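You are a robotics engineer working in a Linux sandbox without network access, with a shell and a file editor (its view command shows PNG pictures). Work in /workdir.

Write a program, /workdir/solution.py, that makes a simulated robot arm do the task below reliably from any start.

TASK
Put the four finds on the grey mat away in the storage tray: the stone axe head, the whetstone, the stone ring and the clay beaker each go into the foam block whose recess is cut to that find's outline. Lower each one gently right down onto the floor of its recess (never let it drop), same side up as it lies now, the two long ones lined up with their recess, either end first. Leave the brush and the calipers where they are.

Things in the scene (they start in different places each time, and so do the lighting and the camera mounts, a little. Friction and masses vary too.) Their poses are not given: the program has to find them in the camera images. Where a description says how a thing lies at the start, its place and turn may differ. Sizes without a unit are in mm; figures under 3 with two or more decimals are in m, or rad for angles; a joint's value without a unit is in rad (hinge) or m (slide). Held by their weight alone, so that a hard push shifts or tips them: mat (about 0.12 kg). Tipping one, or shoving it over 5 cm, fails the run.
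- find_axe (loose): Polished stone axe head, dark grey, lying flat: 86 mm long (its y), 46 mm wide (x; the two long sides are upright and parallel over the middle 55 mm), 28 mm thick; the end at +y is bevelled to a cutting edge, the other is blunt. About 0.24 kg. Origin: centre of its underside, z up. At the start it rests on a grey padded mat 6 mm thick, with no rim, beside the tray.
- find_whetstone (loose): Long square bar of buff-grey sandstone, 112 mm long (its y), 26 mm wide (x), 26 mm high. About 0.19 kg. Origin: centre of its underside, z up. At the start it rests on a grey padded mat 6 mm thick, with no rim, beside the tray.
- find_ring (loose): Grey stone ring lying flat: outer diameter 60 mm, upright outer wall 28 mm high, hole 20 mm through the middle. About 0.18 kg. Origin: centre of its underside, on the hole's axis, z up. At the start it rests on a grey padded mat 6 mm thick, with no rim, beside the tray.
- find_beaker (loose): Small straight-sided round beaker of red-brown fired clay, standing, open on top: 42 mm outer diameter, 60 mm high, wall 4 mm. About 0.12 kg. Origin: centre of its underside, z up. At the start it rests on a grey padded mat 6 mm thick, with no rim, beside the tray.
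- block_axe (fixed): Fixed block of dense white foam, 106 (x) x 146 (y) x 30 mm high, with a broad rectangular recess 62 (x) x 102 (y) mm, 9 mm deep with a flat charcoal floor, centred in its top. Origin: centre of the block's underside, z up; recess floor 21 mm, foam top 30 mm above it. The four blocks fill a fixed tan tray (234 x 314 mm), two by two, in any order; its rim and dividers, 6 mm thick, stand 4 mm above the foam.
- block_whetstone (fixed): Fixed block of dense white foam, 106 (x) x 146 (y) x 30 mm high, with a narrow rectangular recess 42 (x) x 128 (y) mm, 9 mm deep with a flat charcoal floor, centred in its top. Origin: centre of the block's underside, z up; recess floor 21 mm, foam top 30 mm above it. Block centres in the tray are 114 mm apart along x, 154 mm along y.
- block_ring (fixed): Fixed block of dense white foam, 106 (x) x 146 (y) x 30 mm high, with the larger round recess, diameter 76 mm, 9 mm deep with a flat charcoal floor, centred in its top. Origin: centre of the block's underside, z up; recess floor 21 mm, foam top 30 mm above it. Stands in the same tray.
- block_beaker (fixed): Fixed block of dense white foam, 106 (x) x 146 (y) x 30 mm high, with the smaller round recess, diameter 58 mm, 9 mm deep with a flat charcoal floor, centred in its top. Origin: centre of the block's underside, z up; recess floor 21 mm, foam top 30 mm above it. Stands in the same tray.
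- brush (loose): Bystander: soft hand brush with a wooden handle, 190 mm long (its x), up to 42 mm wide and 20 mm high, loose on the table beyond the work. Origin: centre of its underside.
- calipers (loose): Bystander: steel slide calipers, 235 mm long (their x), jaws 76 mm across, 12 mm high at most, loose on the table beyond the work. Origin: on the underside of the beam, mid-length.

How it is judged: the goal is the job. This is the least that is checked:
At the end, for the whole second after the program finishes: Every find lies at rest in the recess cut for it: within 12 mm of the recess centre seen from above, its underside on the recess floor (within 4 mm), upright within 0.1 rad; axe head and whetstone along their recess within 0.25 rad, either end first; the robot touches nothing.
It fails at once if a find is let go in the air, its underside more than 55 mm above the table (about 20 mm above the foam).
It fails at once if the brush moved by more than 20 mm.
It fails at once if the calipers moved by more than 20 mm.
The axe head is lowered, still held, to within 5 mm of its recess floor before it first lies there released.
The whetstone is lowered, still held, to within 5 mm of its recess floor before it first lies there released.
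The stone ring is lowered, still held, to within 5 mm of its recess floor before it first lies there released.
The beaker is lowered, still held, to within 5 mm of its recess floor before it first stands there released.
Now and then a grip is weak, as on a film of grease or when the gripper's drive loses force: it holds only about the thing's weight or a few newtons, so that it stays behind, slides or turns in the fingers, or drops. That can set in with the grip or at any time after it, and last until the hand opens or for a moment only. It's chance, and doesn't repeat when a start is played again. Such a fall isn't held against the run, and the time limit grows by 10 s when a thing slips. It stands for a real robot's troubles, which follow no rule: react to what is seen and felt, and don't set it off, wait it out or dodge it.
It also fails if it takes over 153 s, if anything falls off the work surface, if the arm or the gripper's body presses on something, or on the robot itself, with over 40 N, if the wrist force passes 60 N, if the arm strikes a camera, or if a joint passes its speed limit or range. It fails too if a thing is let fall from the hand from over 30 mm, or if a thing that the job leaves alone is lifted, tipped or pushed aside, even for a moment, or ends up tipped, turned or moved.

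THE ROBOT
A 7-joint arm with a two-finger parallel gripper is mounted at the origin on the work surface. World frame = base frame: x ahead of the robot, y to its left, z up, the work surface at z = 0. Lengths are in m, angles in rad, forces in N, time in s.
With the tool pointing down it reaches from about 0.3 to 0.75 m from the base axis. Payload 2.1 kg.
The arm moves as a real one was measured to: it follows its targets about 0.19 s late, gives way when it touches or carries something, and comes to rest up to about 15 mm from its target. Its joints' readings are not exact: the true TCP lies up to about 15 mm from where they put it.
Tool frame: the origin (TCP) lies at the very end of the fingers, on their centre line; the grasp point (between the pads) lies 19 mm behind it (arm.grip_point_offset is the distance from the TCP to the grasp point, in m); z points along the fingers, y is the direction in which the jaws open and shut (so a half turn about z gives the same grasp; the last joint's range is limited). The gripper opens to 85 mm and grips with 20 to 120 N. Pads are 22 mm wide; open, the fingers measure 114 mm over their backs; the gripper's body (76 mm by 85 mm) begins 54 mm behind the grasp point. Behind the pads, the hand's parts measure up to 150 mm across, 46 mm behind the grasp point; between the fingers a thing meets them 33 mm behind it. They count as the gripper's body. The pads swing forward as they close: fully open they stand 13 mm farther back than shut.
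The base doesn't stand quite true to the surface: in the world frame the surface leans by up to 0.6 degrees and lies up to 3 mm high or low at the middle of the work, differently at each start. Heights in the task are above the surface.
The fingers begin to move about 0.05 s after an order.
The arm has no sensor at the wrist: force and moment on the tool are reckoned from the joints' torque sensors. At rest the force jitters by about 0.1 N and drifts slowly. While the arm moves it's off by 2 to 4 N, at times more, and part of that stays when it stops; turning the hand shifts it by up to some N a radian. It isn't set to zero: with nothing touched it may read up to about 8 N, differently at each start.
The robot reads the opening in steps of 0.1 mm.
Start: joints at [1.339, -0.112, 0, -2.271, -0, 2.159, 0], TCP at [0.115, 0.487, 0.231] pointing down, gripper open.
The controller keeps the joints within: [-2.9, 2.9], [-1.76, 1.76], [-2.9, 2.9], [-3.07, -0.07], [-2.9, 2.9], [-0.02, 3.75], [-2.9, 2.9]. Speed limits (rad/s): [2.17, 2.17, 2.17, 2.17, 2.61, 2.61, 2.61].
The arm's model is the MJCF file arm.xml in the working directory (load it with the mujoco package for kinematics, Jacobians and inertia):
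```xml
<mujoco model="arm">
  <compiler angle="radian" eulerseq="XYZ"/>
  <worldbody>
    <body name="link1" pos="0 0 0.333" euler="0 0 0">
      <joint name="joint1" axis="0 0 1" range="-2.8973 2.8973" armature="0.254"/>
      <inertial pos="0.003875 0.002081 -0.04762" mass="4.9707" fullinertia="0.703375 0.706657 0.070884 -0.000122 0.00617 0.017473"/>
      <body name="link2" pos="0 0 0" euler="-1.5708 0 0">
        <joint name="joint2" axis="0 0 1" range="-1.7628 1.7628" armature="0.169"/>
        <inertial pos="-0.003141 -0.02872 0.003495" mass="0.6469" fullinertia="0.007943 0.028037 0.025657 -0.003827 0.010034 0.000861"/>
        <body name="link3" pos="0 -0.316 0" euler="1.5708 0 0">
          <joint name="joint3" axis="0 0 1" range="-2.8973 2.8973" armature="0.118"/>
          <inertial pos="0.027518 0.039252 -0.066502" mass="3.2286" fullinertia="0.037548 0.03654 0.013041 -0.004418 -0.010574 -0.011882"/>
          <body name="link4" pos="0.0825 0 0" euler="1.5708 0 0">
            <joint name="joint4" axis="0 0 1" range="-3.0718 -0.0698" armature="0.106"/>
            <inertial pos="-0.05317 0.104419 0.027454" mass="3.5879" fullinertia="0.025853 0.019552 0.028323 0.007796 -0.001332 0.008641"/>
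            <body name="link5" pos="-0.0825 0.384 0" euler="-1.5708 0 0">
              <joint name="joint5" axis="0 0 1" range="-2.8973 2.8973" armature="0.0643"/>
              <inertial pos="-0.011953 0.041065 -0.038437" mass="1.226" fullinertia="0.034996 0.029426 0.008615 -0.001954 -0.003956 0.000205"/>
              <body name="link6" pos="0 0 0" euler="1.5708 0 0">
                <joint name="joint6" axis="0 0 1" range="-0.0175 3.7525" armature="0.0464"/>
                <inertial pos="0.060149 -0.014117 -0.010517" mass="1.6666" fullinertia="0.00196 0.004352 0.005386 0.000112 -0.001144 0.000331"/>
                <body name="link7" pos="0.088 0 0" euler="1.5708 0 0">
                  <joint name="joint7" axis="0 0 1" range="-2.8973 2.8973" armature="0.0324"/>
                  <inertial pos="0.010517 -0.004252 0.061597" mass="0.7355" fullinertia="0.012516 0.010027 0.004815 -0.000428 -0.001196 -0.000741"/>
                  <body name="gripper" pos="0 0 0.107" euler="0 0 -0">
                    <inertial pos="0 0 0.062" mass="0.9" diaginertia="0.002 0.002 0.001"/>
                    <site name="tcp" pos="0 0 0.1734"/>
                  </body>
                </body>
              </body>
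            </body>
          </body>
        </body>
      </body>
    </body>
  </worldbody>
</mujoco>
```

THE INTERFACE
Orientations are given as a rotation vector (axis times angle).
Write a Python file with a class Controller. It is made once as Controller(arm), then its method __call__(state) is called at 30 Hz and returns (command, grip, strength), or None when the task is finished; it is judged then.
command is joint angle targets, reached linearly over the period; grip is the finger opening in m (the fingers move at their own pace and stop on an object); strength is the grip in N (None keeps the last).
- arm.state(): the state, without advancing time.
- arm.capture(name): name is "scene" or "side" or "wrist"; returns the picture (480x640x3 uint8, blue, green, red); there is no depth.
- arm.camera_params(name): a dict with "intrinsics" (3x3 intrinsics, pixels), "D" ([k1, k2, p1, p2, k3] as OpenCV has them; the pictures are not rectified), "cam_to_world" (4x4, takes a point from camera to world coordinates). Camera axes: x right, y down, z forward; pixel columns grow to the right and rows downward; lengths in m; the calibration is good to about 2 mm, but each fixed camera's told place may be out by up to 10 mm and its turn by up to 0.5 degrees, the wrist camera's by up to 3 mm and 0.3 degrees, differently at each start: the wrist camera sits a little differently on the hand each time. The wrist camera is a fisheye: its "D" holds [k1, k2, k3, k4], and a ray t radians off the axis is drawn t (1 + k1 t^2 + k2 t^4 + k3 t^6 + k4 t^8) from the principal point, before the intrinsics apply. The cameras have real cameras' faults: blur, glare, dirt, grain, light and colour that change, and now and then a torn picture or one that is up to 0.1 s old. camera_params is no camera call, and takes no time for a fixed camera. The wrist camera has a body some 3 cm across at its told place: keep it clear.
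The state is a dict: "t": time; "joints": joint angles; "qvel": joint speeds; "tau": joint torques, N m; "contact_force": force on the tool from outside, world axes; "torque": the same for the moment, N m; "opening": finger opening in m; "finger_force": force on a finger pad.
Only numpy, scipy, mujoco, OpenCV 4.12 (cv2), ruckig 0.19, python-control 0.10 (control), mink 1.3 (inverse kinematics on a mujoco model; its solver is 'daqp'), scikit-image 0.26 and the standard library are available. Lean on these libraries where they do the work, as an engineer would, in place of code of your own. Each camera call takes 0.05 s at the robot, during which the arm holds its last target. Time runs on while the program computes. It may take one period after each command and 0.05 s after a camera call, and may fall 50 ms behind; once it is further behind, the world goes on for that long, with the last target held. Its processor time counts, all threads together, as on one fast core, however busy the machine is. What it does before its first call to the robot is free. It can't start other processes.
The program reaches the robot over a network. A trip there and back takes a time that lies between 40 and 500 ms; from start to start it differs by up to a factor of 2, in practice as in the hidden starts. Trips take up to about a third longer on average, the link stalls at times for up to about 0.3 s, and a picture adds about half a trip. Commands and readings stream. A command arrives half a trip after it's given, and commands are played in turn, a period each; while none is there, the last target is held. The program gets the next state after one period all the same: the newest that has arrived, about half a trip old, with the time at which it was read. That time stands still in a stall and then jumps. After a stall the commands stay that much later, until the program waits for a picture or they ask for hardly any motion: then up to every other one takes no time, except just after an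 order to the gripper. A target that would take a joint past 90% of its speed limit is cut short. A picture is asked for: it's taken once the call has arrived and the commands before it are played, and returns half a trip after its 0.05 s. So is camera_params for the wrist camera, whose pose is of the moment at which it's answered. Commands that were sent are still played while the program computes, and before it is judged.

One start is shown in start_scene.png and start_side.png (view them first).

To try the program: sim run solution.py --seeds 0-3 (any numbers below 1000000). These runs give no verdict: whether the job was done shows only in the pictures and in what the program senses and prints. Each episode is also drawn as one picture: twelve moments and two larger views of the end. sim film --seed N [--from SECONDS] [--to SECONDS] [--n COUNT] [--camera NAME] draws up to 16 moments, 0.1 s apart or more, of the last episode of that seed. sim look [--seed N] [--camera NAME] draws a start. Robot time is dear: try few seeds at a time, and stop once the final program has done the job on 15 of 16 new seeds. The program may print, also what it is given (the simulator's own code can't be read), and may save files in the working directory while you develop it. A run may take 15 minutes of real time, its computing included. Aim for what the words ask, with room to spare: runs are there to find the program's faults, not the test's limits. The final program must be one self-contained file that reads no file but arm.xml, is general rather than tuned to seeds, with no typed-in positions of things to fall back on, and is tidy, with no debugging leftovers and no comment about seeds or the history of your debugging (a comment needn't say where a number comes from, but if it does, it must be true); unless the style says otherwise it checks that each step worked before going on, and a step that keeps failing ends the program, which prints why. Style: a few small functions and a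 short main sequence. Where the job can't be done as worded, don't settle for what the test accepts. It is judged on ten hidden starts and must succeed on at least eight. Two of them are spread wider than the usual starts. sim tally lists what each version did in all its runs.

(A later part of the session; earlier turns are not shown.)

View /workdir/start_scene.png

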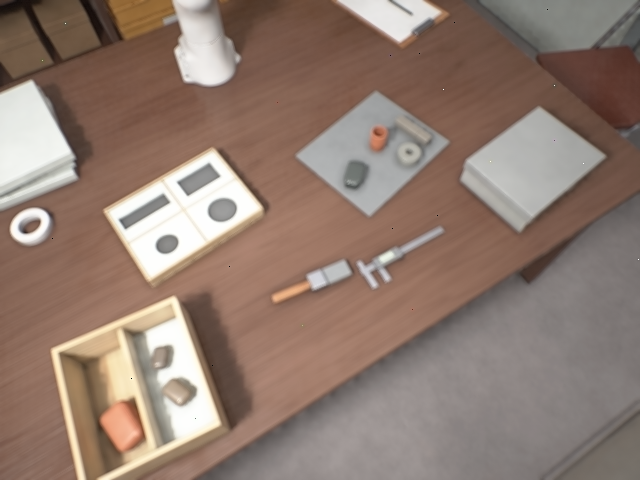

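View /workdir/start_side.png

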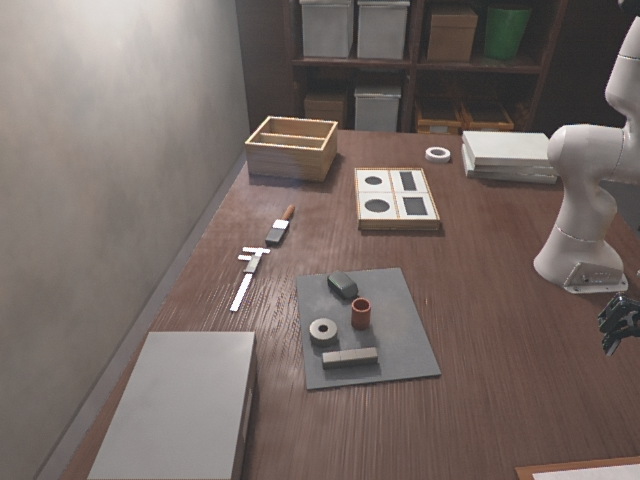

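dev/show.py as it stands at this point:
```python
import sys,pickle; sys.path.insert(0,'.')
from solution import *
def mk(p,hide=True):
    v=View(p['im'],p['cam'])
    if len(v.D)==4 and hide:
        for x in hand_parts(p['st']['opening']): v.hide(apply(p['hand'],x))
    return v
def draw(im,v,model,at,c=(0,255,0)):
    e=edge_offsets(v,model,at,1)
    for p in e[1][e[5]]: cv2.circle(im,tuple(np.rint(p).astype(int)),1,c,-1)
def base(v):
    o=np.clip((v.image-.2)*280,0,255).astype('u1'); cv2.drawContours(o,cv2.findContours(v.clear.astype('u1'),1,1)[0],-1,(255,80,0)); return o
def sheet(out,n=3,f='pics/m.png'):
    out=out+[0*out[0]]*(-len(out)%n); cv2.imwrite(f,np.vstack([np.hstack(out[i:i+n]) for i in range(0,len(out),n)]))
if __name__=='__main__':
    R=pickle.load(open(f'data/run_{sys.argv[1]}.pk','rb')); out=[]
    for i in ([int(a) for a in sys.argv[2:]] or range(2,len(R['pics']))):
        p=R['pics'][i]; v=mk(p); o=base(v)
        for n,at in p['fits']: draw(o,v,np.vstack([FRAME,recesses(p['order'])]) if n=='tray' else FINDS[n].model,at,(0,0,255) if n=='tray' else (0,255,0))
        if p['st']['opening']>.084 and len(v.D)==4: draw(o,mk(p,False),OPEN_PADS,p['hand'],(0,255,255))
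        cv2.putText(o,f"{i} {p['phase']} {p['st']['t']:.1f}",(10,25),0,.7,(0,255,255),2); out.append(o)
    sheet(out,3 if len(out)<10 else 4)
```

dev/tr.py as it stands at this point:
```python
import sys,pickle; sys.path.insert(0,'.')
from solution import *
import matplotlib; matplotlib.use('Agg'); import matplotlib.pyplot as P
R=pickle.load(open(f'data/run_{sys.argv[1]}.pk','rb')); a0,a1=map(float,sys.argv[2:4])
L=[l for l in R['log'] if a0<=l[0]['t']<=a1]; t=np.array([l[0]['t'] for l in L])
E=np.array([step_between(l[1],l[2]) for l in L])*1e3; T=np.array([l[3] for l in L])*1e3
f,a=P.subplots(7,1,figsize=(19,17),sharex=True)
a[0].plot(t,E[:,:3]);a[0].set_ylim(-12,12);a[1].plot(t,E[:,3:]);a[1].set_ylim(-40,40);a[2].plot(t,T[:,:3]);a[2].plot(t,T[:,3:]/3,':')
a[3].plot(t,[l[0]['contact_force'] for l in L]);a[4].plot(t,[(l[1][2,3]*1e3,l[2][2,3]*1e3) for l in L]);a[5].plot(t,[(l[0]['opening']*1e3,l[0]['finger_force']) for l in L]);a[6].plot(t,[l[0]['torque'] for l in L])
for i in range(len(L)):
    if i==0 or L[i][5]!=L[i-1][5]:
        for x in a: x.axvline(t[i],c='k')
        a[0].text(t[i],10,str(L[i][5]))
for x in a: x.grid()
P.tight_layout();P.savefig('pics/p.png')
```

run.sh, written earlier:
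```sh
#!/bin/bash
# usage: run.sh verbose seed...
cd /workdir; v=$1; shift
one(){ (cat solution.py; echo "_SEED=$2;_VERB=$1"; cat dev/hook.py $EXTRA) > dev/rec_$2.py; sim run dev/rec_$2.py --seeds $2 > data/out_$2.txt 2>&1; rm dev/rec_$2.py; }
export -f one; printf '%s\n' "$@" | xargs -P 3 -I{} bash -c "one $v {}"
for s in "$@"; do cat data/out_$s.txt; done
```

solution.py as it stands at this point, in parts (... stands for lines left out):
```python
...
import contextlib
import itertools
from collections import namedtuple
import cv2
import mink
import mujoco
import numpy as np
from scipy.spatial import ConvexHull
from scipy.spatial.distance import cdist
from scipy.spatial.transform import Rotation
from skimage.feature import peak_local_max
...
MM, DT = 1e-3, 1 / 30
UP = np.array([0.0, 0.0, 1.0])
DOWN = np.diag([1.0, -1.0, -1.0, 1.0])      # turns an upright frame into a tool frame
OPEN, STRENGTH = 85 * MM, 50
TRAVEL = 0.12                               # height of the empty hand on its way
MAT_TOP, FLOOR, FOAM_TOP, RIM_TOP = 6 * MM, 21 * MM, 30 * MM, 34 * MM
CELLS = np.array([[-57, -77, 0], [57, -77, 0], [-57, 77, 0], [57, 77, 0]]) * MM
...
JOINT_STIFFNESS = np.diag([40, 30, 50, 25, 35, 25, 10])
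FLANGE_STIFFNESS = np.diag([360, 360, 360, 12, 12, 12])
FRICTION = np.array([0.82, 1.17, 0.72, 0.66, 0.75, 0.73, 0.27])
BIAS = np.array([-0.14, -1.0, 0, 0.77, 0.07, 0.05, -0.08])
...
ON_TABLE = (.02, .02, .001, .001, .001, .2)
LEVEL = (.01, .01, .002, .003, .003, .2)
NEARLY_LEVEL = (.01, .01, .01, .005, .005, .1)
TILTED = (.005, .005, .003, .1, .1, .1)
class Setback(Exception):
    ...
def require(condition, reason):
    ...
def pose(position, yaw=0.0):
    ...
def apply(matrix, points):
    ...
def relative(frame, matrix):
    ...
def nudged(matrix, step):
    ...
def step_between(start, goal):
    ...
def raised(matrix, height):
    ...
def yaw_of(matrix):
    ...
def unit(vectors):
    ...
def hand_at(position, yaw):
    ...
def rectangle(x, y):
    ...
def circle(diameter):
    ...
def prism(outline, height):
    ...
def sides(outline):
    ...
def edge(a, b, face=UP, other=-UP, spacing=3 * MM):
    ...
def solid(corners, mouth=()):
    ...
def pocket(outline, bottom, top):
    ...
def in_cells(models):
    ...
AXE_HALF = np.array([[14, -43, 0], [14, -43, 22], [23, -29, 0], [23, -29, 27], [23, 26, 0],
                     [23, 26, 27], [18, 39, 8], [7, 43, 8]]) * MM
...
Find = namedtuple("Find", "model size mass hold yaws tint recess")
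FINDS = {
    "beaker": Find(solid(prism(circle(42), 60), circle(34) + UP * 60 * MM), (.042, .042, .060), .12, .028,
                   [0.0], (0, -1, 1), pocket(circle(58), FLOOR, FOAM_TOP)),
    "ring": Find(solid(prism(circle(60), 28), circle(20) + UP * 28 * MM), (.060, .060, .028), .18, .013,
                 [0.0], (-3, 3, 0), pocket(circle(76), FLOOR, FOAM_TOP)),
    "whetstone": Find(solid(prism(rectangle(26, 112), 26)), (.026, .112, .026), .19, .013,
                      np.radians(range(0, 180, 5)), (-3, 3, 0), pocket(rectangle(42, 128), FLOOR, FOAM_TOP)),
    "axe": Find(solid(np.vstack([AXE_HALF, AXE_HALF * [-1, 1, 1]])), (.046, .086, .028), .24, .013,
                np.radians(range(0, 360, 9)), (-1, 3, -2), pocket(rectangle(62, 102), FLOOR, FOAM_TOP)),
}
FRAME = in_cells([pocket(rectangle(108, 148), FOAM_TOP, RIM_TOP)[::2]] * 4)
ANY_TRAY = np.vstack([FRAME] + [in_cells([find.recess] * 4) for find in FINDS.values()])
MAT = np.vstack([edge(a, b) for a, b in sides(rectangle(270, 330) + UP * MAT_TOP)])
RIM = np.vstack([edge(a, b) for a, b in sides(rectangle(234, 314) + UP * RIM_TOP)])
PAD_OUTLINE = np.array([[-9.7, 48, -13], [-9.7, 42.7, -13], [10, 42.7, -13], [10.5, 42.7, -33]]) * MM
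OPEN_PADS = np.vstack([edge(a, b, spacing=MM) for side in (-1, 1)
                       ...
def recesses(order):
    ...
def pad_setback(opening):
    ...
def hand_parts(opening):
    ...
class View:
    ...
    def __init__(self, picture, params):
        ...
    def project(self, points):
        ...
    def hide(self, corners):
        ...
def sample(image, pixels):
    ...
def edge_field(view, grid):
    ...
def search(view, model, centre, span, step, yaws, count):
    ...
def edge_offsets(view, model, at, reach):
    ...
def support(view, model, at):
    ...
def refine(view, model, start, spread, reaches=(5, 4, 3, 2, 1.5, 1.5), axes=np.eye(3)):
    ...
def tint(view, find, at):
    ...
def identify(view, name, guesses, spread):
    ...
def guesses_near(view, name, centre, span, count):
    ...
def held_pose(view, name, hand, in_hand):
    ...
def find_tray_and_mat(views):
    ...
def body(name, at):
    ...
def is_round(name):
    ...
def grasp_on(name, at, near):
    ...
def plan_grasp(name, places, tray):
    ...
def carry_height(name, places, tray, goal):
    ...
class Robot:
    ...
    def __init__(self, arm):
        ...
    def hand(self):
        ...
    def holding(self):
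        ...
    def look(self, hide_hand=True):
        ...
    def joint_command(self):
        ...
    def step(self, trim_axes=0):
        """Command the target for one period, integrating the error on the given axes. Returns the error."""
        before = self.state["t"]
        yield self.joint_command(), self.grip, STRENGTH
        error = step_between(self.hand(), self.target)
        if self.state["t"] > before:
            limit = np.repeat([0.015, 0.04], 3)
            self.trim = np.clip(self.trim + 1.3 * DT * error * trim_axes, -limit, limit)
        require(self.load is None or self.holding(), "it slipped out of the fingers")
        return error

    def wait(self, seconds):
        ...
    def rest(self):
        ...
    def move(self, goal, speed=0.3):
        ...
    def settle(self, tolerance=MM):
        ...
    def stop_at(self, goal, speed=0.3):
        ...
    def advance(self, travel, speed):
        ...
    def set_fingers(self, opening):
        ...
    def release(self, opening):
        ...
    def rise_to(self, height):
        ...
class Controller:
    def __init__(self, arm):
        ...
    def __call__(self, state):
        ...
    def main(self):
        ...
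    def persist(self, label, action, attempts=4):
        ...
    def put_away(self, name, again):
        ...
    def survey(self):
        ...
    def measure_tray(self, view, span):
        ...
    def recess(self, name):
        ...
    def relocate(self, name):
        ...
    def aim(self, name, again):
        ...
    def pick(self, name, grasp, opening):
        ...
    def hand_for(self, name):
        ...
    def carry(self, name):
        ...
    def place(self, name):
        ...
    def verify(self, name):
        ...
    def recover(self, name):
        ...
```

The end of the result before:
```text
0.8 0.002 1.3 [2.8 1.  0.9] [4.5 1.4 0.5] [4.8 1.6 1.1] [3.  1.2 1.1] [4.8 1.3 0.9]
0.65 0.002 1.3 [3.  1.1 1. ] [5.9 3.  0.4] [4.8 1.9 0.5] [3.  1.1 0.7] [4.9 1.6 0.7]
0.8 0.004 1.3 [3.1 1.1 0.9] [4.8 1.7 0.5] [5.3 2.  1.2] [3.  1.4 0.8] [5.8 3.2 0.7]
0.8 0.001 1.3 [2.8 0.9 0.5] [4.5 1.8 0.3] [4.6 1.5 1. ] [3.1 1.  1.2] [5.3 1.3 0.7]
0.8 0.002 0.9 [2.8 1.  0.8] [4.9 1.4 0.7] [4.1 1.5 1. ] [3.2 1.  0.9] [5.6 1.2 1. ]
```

```bash
cd /workdir; sed -i 's/1.3 \* DT \* error/1.1 * DT * error/' solution.py
cat >> dev/hook.py <<'E'
_hp=held_pose
def held_pose(view,name,hand,ih):
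    r=_hp(view,name,hand,ih); _R['pics'][view.id]['fits'].append((name,hand@r)); d=step_between(ih,r)*1e3
    if _VERB or abs(d[:3]).max()>3 or abs(d[3:]).max()>60: print('    held',name,d,'%.2f'%support(view,FINDS[name].model,hand@r))
    return r
E
time dev/run.sh 1 1 5 6; python dev/show.py 5; python dev/tr.py 1 35 85
```

View /workdir/pics/m.png

View /workdir/pics/p.png

```text
seed 1: stopped at 0.00 s: the program stopped with an error, or used up its computing time (0.0 s)
  peaks (forces smoothed over 0.04 s; joint_speed as a share of its limit): {'wrist_N': 0.0, 'joint_speed': 0.0}
  printed:
    Traceback (most recent call last):
      File "/workdir/dev/rec_1.py", line 712, in <module>
        _lo=Robot.lower
            ^^^^^^^^^^^
    AttributeError: type object 'Robot' has no attribute 'lower'
1 run
seed 5: stopped at 0.00 s: the program stopped with an error, or used up its computing time (0.0 s)
  peaks (forces smoothed over 0.04 s; joint_speed as a share of its limit): {'wrist_N': 0.0, 'joint_speed': 0.0}
  printed:
    Traceback (most recent call last):
      File "/workdir/dev/rec_5.py", line 712, in <module>
        _lo=Robot.lower
            ^^^^^^^^^^^
    AttributeError: type object 'Robot' has no attribute 'lower'
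1 run
seed 6: stopped at 0.00 s: the program stopped with an error, or used up its computing time (0.0 s)
  peaks (forces smoothed over 0.04 s; joint_speed as a share of its limit): {'wrist_N': 0.0, 'joint_speed': 0.0}
  printed:
    Traceback (most recent call last):
      File "/workdir/dev/rec_6.py", line 712, in <module>
        _lo=Robot.lower
            ^^^^^^^^^^^
    AttributeError: type object 'Robot' has no attribute 'lower'
1 run

real	0m1.945s
user	0m0.163s
sys	0m0.035s
Traceback (most recent call last):
  File "/workdir/dev/show.py", line 16, in <module>
    R=pickle.load(open(f'data/run_{sys.argv[1]}.pk','rb')); out=[]
                  ~~~~^^^^^^^^^^^^^^^^^^^^^^^^^^^^^^^^^^^
FileNotFoundError: [Errno 2] No such file or directory: 'data/run_5.pk'
Traceback (most recent call last):
  File "/workdir/dev/tr.py", line 4, in <module>
    R=pickle.load(open(f'data/run_{sys.argv[1]}.pk','rb')); a0,a1=map(float,sys.argv[2:4])
                  ~~~~^^^^^^^^^^^^^^^^^^^^^^^^^^^^^^^^^^^
FileNotFoundError: [Errno 2] No such file or directory: 'data/run_1.pk'
```

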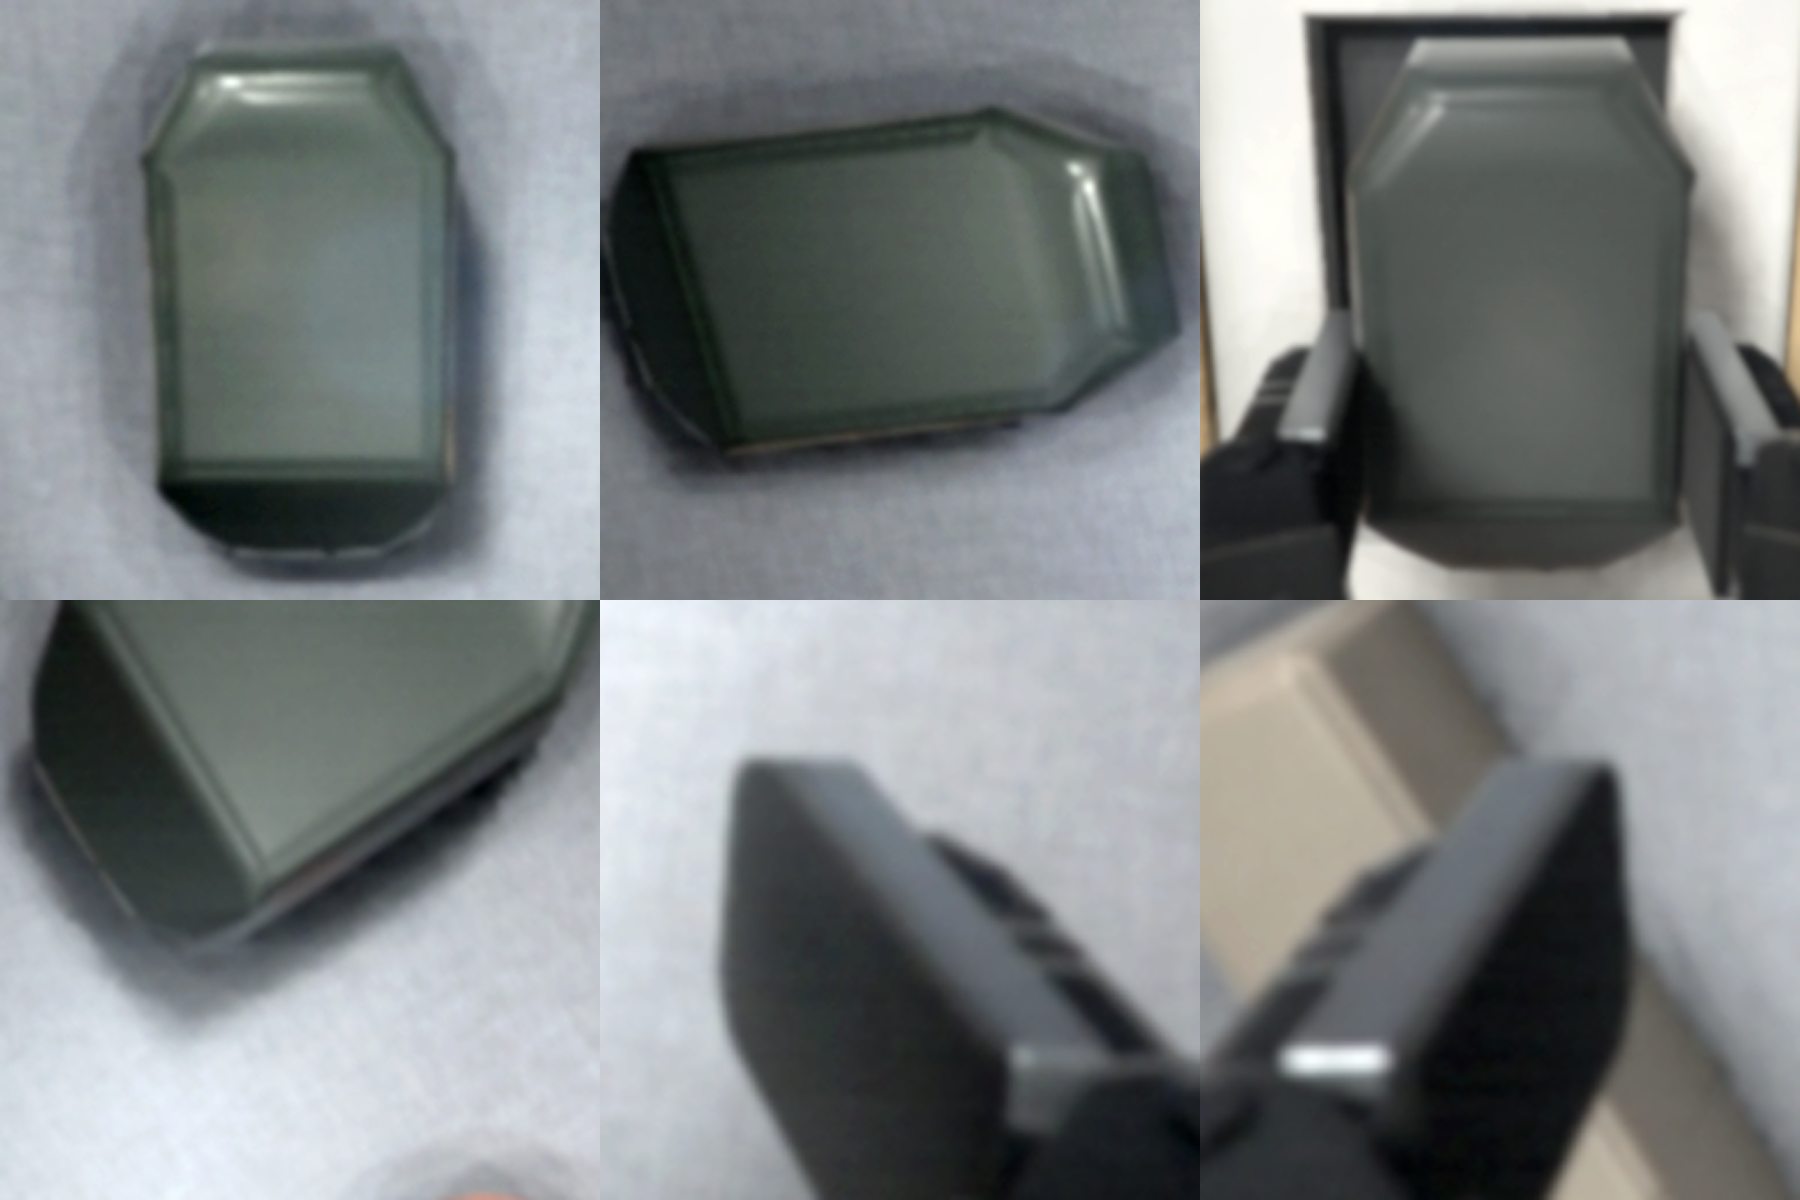

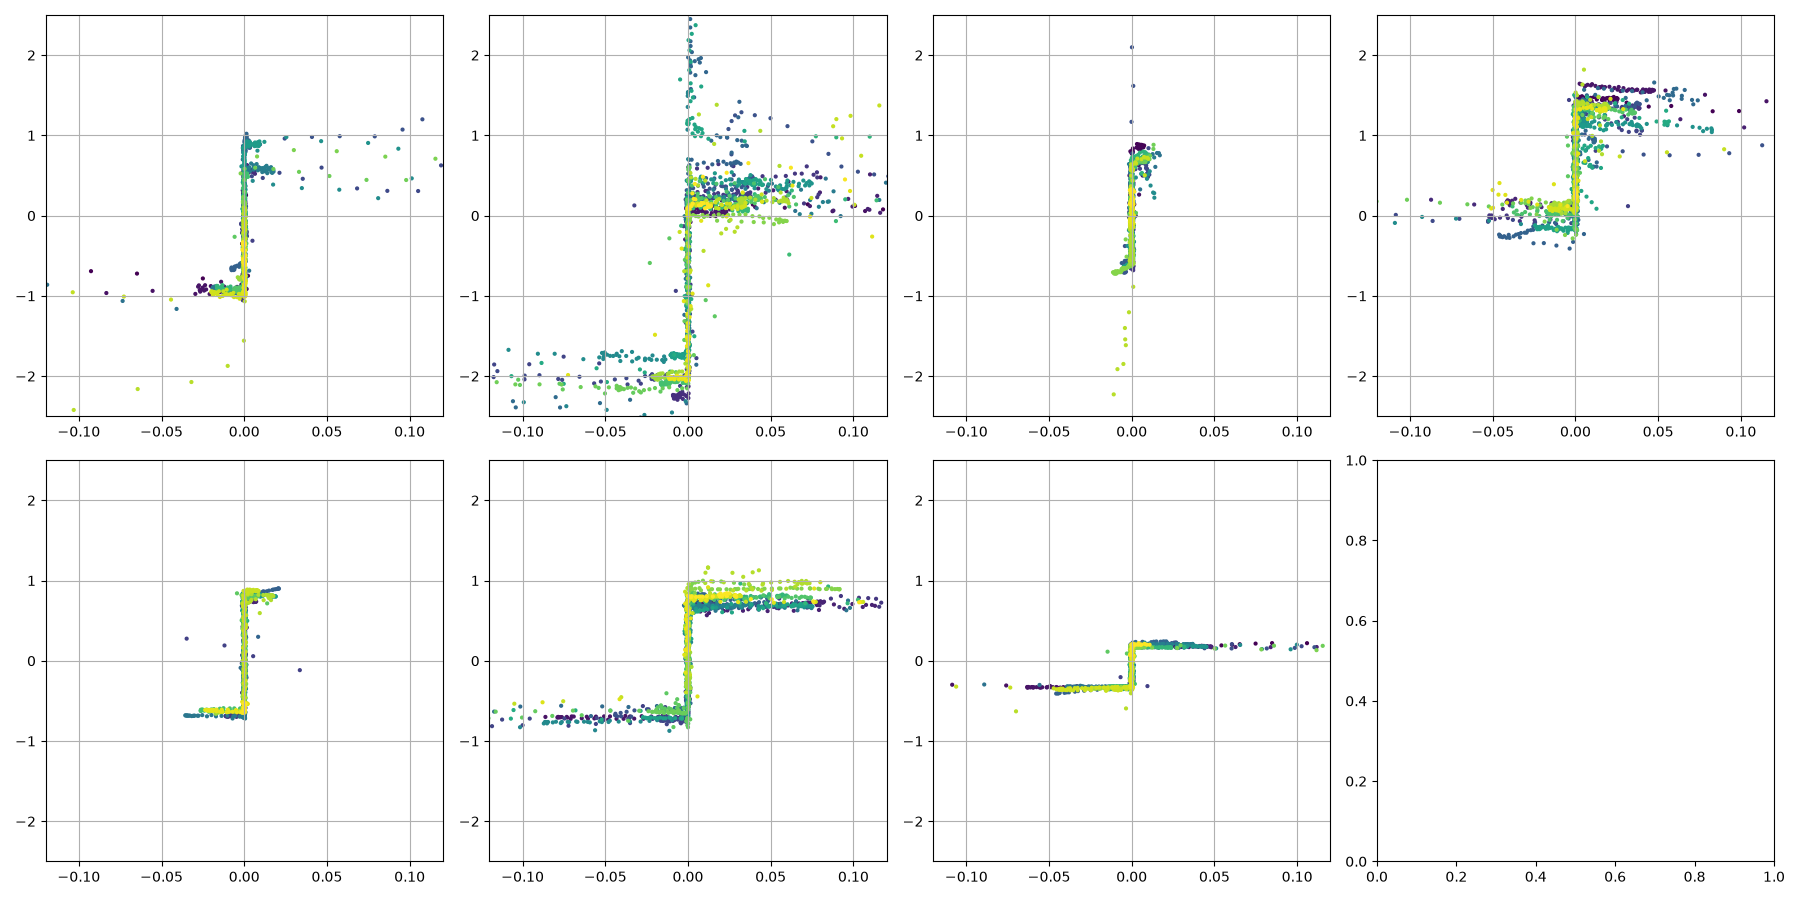

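```bash
cd /workdir; sed -i 's/Robot.lower/Robot.advance/' dev/hook.py; time dev/run.sh 1 1 5 6; python dev/show.py 5; python dev/tr.py 1 35 85
```

```text
seed 1: stopped at 153.01 s: out of time (153.01 s, 5.48 s of it while the program computed)
  peaks (forces smoothed over 0.04 s; joint_speed as a share of its limit): {'wrist_N': 7.29, 'joint_speed': 0.66}
  printed:
    0.1 survey None open 85.4 ff 0 
        tray [ 491.9 -324.6   18.4   -1.3    7.     8.7] 0.76
        id beaker [523.   24.9  13.3  -0.1   0.    2.7] sup 0.74 tint 1.00 
        id ring [502.5 254.6  12.9  -0.   -0.    2.4] sup 0.89 tint 0.99 
        id whetstone [627.  128.6  13.5   0.1  -0.  159.3] sup 0.84 tint 1.00 
        id axe [502.4 143.8  13.7  -0.    0.  -74.2] sup 0.67 tint 1.00 
    9.2 aim beaker open 85.0 ff 0 
        id beaker [515.   26.9  12.9  -0.8   0.7   2.2] sup 0.76 tint 1.00 
    12.8 pick beaker open 85.0 ff 0 
    16.7 carry beaker open 40.2 ff 52 [ 0.1  0.  26.8  0.  -0.4  0.5]
        held beaker [  7.4   0.3  -3.1   0.1 323.2   0. ] 0.72
    18.9 recover beaker open 40.2 ff 52 
    25.0 s, beaker: it slid in the fingers
    25.0 relocate beaker open 54.3 ff 0 
        id beaker [523.   24.4  20.  -58.  -46.    1.7] sup 0.81 tint 1.00 
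    27.1 aim beaker open 85.0 ff 0 
        id beaker [518.3  25.7  13.7 -40.3  -1.1   0.9] sup 0.81 tint 1.00 
    29.9 pick beaker open 85.0 ff 0 
    33.8 carry beaker open 40.1 ff 52 [-1.   0.  26.7 -0.1  0.   1.6]
        held beaker [-0.9 -0.2 -0.1 -1.3 -1.4  1.6] 0.71
    39.5 place beaker open 40.1 ff 52 
        held beaker [-1.3 -0.6 -0.3 -1.1  1.2  0.3] 0.56
        tray [ 490.7 -325.    14.7   -2.5   10.5    8.6] 0.72
        touch beaker True [  1.   -0.    0.3   0.4 -10.3  -7.7] inhand [-2.2 -0.6 26.4 -1.2 -1.   1.7]
    43.6 verify beaker open 60.0 ff 0 
        tray [ 490.9 -325.2   11.9   -4.1   12.6    8.5] 0.72
        id beaker [ 559.8 -393.4   34.2   -0.4    1.1   -1.9] sup 0.65 tint 1.00 IN RECESS [  1.1  -1.    0.2   1.9 -11.9 -10.4]
    45.6 aim ring open 85.0 ff 0 
        id ring [497.5 261.1  13.7  -0.6  -0.1  -0.3] sup 0.77 tint 0.95 
    50.2 pick ring open 85.0 ff 0 
    55.6 carry ring open 58.5 ff 53 [-0.9  0.   9.   1.8  0.  27.1]
        held ring [-0.  -0.2 -0.4 -1.3  3.3 -1.3] 0.57
    61.7 place ring open 58.4 ff 54 
        held ring [ 1.5  0.   0.9  0.9 59.6  0.3] 0.69
        tray [ 495.5 -321.1   11.7   -2.2    0.2    8.8] 0.66
        touch ring True [ 0.8 -0.6  1.7  0.5  1.3 -9.1] inhand [  0.7   0.   10.  -57.8   0.9  27.2]
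    66.3 verify ring open 77.9 ff 0 
        tray [ 496.6 -321.3   15.5   -2.4   -2.5    8.5] 0.66
        id ring [ 542.2 -238.6   31.2   -2.6    1.6    3. ] sup 0.67 tint 0.69 IN RECESS [ 0.5 -2.  -5.6  0.4  4.1 -5.5]
    68.4 aim whetstone open 85.0 ff 0 
        id whetstone [620.3 128.6  12.6   0.1  -0.4 158.8] sup 0.64 tint 1.00 
    72.0 pick whetstone open 85.0 ff 0 
    76.3 carry whetstone open 24.6 ff 52 [  0.4   0.   13.4   0.3   0.6 -90. ]
        held whetstone [  2.7  -0.8   0.8  -0.5 145.8  -0.3] 0.84
    83.2 place whetstone open 24.6 ff 52 
        held whetstone [  2.6  -0.3  -0.4   0.3  -1.4 -18.2] 0.55
        tray [ 490.  -322.    17.4   -1.4   -0.5    8.4] 0.53
        touch whetstone True [  0.9  -0.3  -1.5  -1.9   2.2 179.9] inhand [  3.   -0.3  13.1   1.8   0.9 -91. ]
    88.2 verify whetstone open 44.0 ff 0 
        tray [ 490.5 -324.    13.7   -4.7    2.     9.1] 0.59
        id whetstone [ 446.  -406.1   29.4    0.     0.3    8.2] sup 0.84 tint 0.71 IN RECESS [ 0.1  2.9 -5.3  4.4 -2.3 -0.9]
    90.4 aim axe open 85.0 ff 0 
        id axe [497.7 151.2   9.3   0.2   0.1 -72.3] sup 0.55 tint 1.00 
    94.6 pick axe open 85.0 ff 0 
    100.5 carry axe open 44.9 ff 52 [-0.8  0.  11.3  1.6 -0.  90. ]
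        held axe [  1.8   0.7   3.3   1.7 170.2  -6.4] 0.70
    102.6 recover axe open 44.9 ff 52 
    109.0 s, axe: it slid in the fingers
    109.0 relocate axe open 58.9 ff 0 
        id axe [506.8 141.   17.2 -88.6 281.7 -74.3] sup 0.67 tint 1.00 
    111.1 aim axe open 85.0 ff 0 
        id axe [499.4 154.7  16.4   1.5  14.8 108.4] sup 0.57 tint 1.00 
    114.4 pick axe open 85.0 ff 0 
    118.4 carry axe open 44.5 ff 52 [  0.2   0.   10.5   0.5  -0.6 -90. ]
        held axe [  2.6   0.1   2.4  -0.4 342.3  -0.6] 0.58
    120.2 recover axe open 44.5 ff 52 
    126.2 s, axe: it slid in the fingers
    126.2 relocate axe open 58.5 ff 0 
        id axe [502.3 153.5  41.1   2.3 -28.6 -72.2] sup 0.58 tint 0.99 
    128.3 aim axe open 85.0 ff 0 
        id axe [480.2 140.3  45.3  24.   31.  107.8] sup 0.47 tint 1.00 
    130.8 pick axe open 85.0 ff 0 
    134.5 recover axe open 32.0 ff 0 
    136.2 s, axe: the fingers did not close on it
    136.2 relocate axe open 46.1 ff 0 
        id axe [502.5 154.7  21.6 -63.  -37.9 -71.9] sup 0.60 tint 1.00 
    138.5 aim axe open 85.0 ff 0 
        id axe [499.  146.4  18.   54.  -70.5 -78.7] sup 0.54 tint 1.00 
    141.7 pick axe open 85.0 ff 0 
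    145.6 carry axe open 44.1 ff 50 [-0.9  0.  12.1  1.8 -0.7 90. ]
        held axe [  3.8   0.2  13.7  -1.  229.8   3.8] 0.61
    147.7 recover axe open 44.1 ff 51 
seed 1 drawn, picture: /workdir/pics/film_29_1.png
1 run
seed 5: ran (91.23 s, 4.51 s of it while the program computed)
  peaks (forces smoothed over 0.04 s; joint_speed as a share of its limit): {'wrist_N': 6.84, 'joint_speed': 0.58}
  printed:
    0.1 survey None open 85.4 ff 0 
        tray [ 554.8 -170.3   12.9   -2.    -0.7  176.9] 0.70
        id beaker [469.2 107.1  12.6  -0.1   0.    3.3] sup 0.79 tint 1.00 
        id ring [436.7 347.5  12.3   0.    0.   -3.1] sup 0.75 tint 0.98 
        id whetstone [440.1 268.3  12.3   0.   -0.1  97.5] sup 0.82 tint 1.00 
        id axe [450.6 264.4  12.9  -0.    0.   98.1] sup 0.70 tint -0.45 
    8.5 aim beaker open 85.0 ff 0 
        id beaker [461.9 107.7  11.1  -1.    0.4  -3.6] sup 0.68 tint 1.00 
    12.2 pick beaker open 85.0 ff 0 
    16.1 carry beaker open 40.2 ff 51 [ 0.   0.  27.   0.5 -0.7 16.4]
        held beaker [ 1.8 -0.1  0.4 -0.8 41.1 -0.1] 0.79
    21.0 place beaker open 40.2 ff 51 
        held beaker [ 1.  -0.8 -0.7  1.9 37.8 -0.2] 0.73
        tray [ 555.3 -165.4   11.8   -2.6    0.4  176.8] 0.66
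        touch beaker True [ -0.1  -0.2  -0.7  -3.    0.1 179.6] inhand [  1.   -0.8  26.3 -37.3   1.2  16.4]
    25.9 verify beaker open 60.0 ff 0 
        tray [ 556.7 -166.9   10.8   -4.     4.5  176.9] 0.71
        id beaker [503.  -87.1  30.4  -0.5   0.4   1.8] sup 0.76 tint 1.00 IN RECESS [   0.8    0.3   -0.9   -3.7    3.9 -175.2]
    28.0 aim ring open 85.0 ff 0 
        id ring [430.  353.   12.3  -0.2  -0.3   1.2] sup 0.69 tint 0.96 
    31.8 pick ring open 85.0 ff 0 
    37.4 carry ring open 58.7 ff 54 [-0.8  0.   9.   1.7  0.8 67.3]
        held ring [ 1.6 -0.1 -1.5 -2.4 41.   0.6] 0.80
    44.8 place ring open 58.7 ff 54 
        held ring [ 0.5 -0.2 -1.3 -1.   2.6 -1.2] 0.53
        tray [ 551.6 -169.3    9.6   -6.1    5.3  177.5] 0.47
        touch ring True [  -1.     0.4   -1.    -2.     3.1 -176.2] inhand [-0.4 -0.2  7.7 -0.9 -0.2 67.2]
    50.2 verify ring open 77.9 ff 0 
        tray [ 552.6 -170.9    8.4   -9.7    6.8  177.2] 0.67
        id ring [ 493.6 -245.7   28.9   -4.5    1.8    1.9] sup 0.66 tint 0.94 IN RECESS [  -1.9    0.6   -0.4   -5.4    4.7 -175.3]
    52.4 aim axe open 85.0 ff 0 
        id axe [451.4 271.1  12.2   0.1   0.1 -82.1] sup 0.41 tint 0.63 
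    56.5 pick axe open 85.0 ff 0 
    61.1 recover axe open 32.0 ff 0 
    63.0 s, axe: the fingers did not close on it
    63.0 relocate axe open 46.1 ff 0 
        id axe [450.3 267.2  37.   34.2  -0.9  96.8] sup 0.46 tint 0.26 
    65.1 aim axe open 85.0 ff 0 
    67.8 recover axe open 85.0 ff 0 
    69.0 s, axe: cannot see the axe
    69.0 relocate axe open 85.0 ff 0 
        id axe [418.3 263.2  38.   25.3  -0.8  97.5] sup 0.56 tint -0.04 
    71.0 aim axe open 85.0 ff 0 
        id axe [419.7 267.9  36.7 -34.2  62.5 -83.3] sup 0.40 tint 0.56 
    73.6 pick axe open 85.0 ff 0 
    77.1 recover axe open 32.0 ff 0 
    78.9 s, axe: the fingers did not close on it
    78.9 relocate axe open 46.1 ff 0 
        id axe [425.6 264.9  12.   -0.9 -18.8 -82.8] sup 0.60 tint -0.16 
    80.9 aim axe open 85.0 ff 0 
        id axe [451.9 271.4   8.9 -31.4  44.5  97.3] sup 0.56 tint 0.29 
    84.1 pick axe open 85.0 ff 0 
    87.8 recover axe open 32.0 ff 0 
    89.7 s, axe: the fingers did not close on it
    Stopped: axe failed 4 times
    mount [ 1.4 -1.  -1.5]
seed 5 drawn, picture: /workdir/pics/film_28_5.png
1 run
seed 6: ran (156.52 s, 5.96 s of it while the program computed)
  peaks (forces smoothed over 0.04 s; joint_speed as a share of its limit): {'wrist_N': 11.27, 'joint_speed': 0.36}
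  printed:
    0.1 survey None open 85.4 ff 0 
        tray [568.6 225.   22.2  -4.5   0.2  -1.5] 0.77
        id beaker [ 541.8 -293.9   15.8   -0.1    0.     5. ] sup 0.68 tint 0.98 
        id ring [586.2 -91.   15.5  -0.    0.    0.7] sup 0.64 tint 0.88 
        id whetstone [ 494.6 -225.5   15.3   -0.     0.1  105.7] sup 0.59 tint 0.94 
        id axe [ 618.4 -259.9   15.9    0.     0.    13.7] sup 0.50 tint 0.85 
    7.7 aim beaker open 85.0 ff 0 
        id beaker [ 534.3 -288.2   14.4   -0.1    1.4   -5.7] sup 0.68 tint 0.99 
    11.4 pick beaker open 85.0 ff 0 
    15.3 carry beaker open 40.9 ff 51 [ -0.1   0.   26.7   0.4  -0.9 -22.8]
        held beaker [  9.9   0.5  29.4   0.8 267.9  -0.6] 0.64
    17.6 recover beaker open 40.9 ff 50 
    24.1 s, beaker: it slid in the fingers
    24.1 relocate beaker open 55.0 ff 0 
        id beaker [ 538.3 -296.    26.1  -25.9   28.6    0.4] sup 0.67 tint 0.93 
    26.4 aim beaker open 85.0 ff 0 
        id beaker [ 537.2 -291.6   16.1  -28.5   37.5    1.1] sup 0.82 tint 0.99 
    28.8 pick beaker open 85.0 ff 0 
    32.7 carry beaker open 40.8 ff 51 [ -0.7   0.   27.1   1.9  -0.1 -29.9]
        held beaker [-1.2 -0.2  0.9  1.1 -0.5 -0.8] 0.63
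    38.7 place beaker open 40.8 ff 50 
        held beaker [-1.6  0.   0.5  0.6 -2.  -0.1] 0.64
        tray [565.2 219.7  15.3   1.6   1.7  -1.1] 0.67
        touch beaker True [ 0.1  0.   1.  -2.3 -1.8  2.2] inhand [ -2.3   0.   27.5   3.9   0.6 -29.9]
    44.0 verify beaker open 60.0 ff 0 
        tray [565.8 219.2  14.5   1.    0.2  -1.2] 0.70
        id beaker [621.  140.9  35.4  -0.5   0.   -1.2] sup 0.73 tint 0.99 IN RECESS [-0.2 -0.1 -0.1 -1.4 -0.2  0.1]
    46.0 aim ring open 85.0 ff 0 
        id ring [584.6 -81.8  13.6  -0.2   0.3   0.7] sup 0.59 tint 0.87 
    49.1 pick ring open 85.0 ff 0 
    53.7 carry ring open 58.1 ff 13 [-0.8  0.   8.6  1.3 -1.5 -9.5]
    54.4 recover ring open 52.8 ff 0 
    56.4 s, ring: it slipped out of the fingers
    56.4 relocate ring open 66.9 ff 0 
        id ring [591.5 -81.9  15.1 -51.5  -4.9  -0.2] sup 0.75 tint 0.89 
    58.7 aim ring open 85.0 ff 0 
        id ring [587.7 -77.8  13.  -24.   25.2   1.7] sup 0.61 tint 0.92 
    61.6 pick ring open 85.0 ff 0 
    65.0 carry ring open 57.2 ff 54 [-0.9  0.   8.7  1.  -0.4 -9.6]
        held ring [-0.5 -0.3 -1.4  0.4  1.6 -0.1] 0.50
    71.5 place ring open 57.2 ff 54 
        held ring [-0.6 -0.1 -0.9 -0.3  0.7  1.7] 0.69
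        tray [567.2 224.   15.7  -7.7   1.1  -1.4] 0.67
        touch ring True [ 0.9  0.5 -0.4  5.  -2.2  3. ] inhand [-1.4 -0.1  7.9  0.3 -0.7 -9.5]
    77.0 verify ring open 77.9 ff 0 
        tray [569.  222.7  15.3 -10.    2.9  -1.6] 0.71
        id ring [629.5 299.2  35.1  -3.1  -1.5   4.9] sup 0.67 tint 0.53 IN RECESS [ 1.6  1.1 -1.5  7.  -4.2  6.5]
    79.2 aim whetstone open 85.0 ff 0 
        id whetstone [ 490.1 -218.4   12.6    0.4    0.1  105.6] sup 0.70 tint 0.98 
    83.3 pick whetstone open 85.0 ff 0 
    87.8 carry whetstone open 24.8 ff 53 [ -0.4   0.   13.4   1.3   0.3 -90. ]
        held whetstone [ 1.  -0.1  0.1  0.3  0.6  2.1] 0.68
    94.1 place whetstone open 24.8 ff 52 
        held whetstone [ 0.4 -0.3 -0.5  0.4 -1.9 -5.1] 0.73
        tray [568.3 226.   14.2 -12.7   1.   -1.1] 0.62
        touch whetstone True [  0.1   0.    1.1  12.2  -0.9 180. ] inhand [  0.   -0.3  13.    3.2   0.7 -90.3]
    99.1 verify whetstone open 44.0 ff 0 
        tray [568.8 226.   19.5 -14.8  -3.3  -1.5] 0.69
        id whetstone [515.3 295.6  40.2   0.1  -0.7  -1.5] sup 0.82 tint 0.58 IN RECESS [ 2.  -8.7  0.2 14.9  3.   0. ]
    101.3 recover whetstone open 85.0 ff 0 
    102.4 s, whetstone: it does not lie in its recess
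    102.4 relocate whetstone open 85.0 ff 0 
        id whetstone [519.7 305.3  25.9 -83.4 -54.4  -1.6] sup 0.79 tint 0.60 
    104.4 aim whetstone open 85.0 ff 0 
        id whetstone [513.9 306.4  31.3 -40.4 -25.7  -0.4] sup 0.66 tint 0.55 
    107.5 pick whetstone open 85.0 ff 0 
    111.0 carry whetstone open 24.8 ff 52 [-2.5  0.  15.9  1.1 -1.1 90.2]
        held whetstone [-1.8 -1.5  0.5 -1.3 -0.6 -5.8] 0.65
    114.8 place whetstone open 24.8 ff 52 
        held whetstone [ -2.4  -1.4   6.9  -2.2 -84.8  -0.9] 0.70
        tray [567.  226.5  18.2  -0.6  -1.6  -1.6] 0.62
        touch whetstone True [ -0.4  -0.1 -11.8  -0.2   1.   -0. ] inhand [-4.8 -1.4 22.8 85.8 -3.2 90.1]
    120.2 verify whetstone open 44.0 ff 0 
        tray [568.6 224.3  20.9  -5.1  -3.7  -1.5] 0.63
        id whetstone [515.7 294.2  40.7   0.2  -0.5  -3.1] sup 0.72 tint 0.63 IN RECESS [ 2.4 -8.4 -1.2  5.2  3.4 -1.6]
    122.5 recover whetstone open 85.0 ff 0 
    123.5 s, whetstone: it does not lie in its recess
    123.5 relocate whetstone open 85.0 ff 0 
        id whetstone [520.  305.5  26.6 -85.4 -55.4 176.7] sup 0.79 tint 0.64 
    125.6 aim whetstone open 85.0 ff 0 
        id whetstone [512.4 297.3  36.6  37.5 -72.9 177.3] sup 0.76 tint 0.52 
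    128.7 pick whetstone open 85.0 ff 0 
    132.3 carry whetstone open 24.6 ff 52 [ -0.8   0.   14.1  -0.4  -0.6 -90. ]
        held whetstone [  3.1  -1.9   9.4  -0.1 185.8 -11. ] 0.61
    135.0 recover whetstone open 24.6 ff 51 
    140.0 s, whetstone: it slid in the fingers
    140.0 relocate whetstone open 38.7 ff 0 
        id whetstone [520.6 303.5  47.5   9.2  33.5  -2.4] sup 0.73 tint 0.38 
    142.0 aim whetstone open 85.0 ff 0 
        id whetstone [517.5 297.2  45.2 -62.9 -51.7  -2.9] sup 0.67 tint 0.61 
    144.7 pick whetstone open 85.0 ff 0 
    148.3 carry whetstone open 24.2 ff 49 [-0.4  0.  13.2  0.9  1.5 90. ]
        held whetstone [ -0.5  -1.3  10.9  -0.9 292.7   1.2] 0.65
    150.1 recover whetstone open 24.2 ff 49 
    155.0 s, whetstone: it slid in the fingers
    Stopped: whetstone failed 4 times
    mount [-0.5 -0.8  2.6]
seed 6 drawn, picture: /workdir/pics/film_30_6.png
1 run

real	4m45.995s
user	0m0.160s
sys	0m0.083s
```

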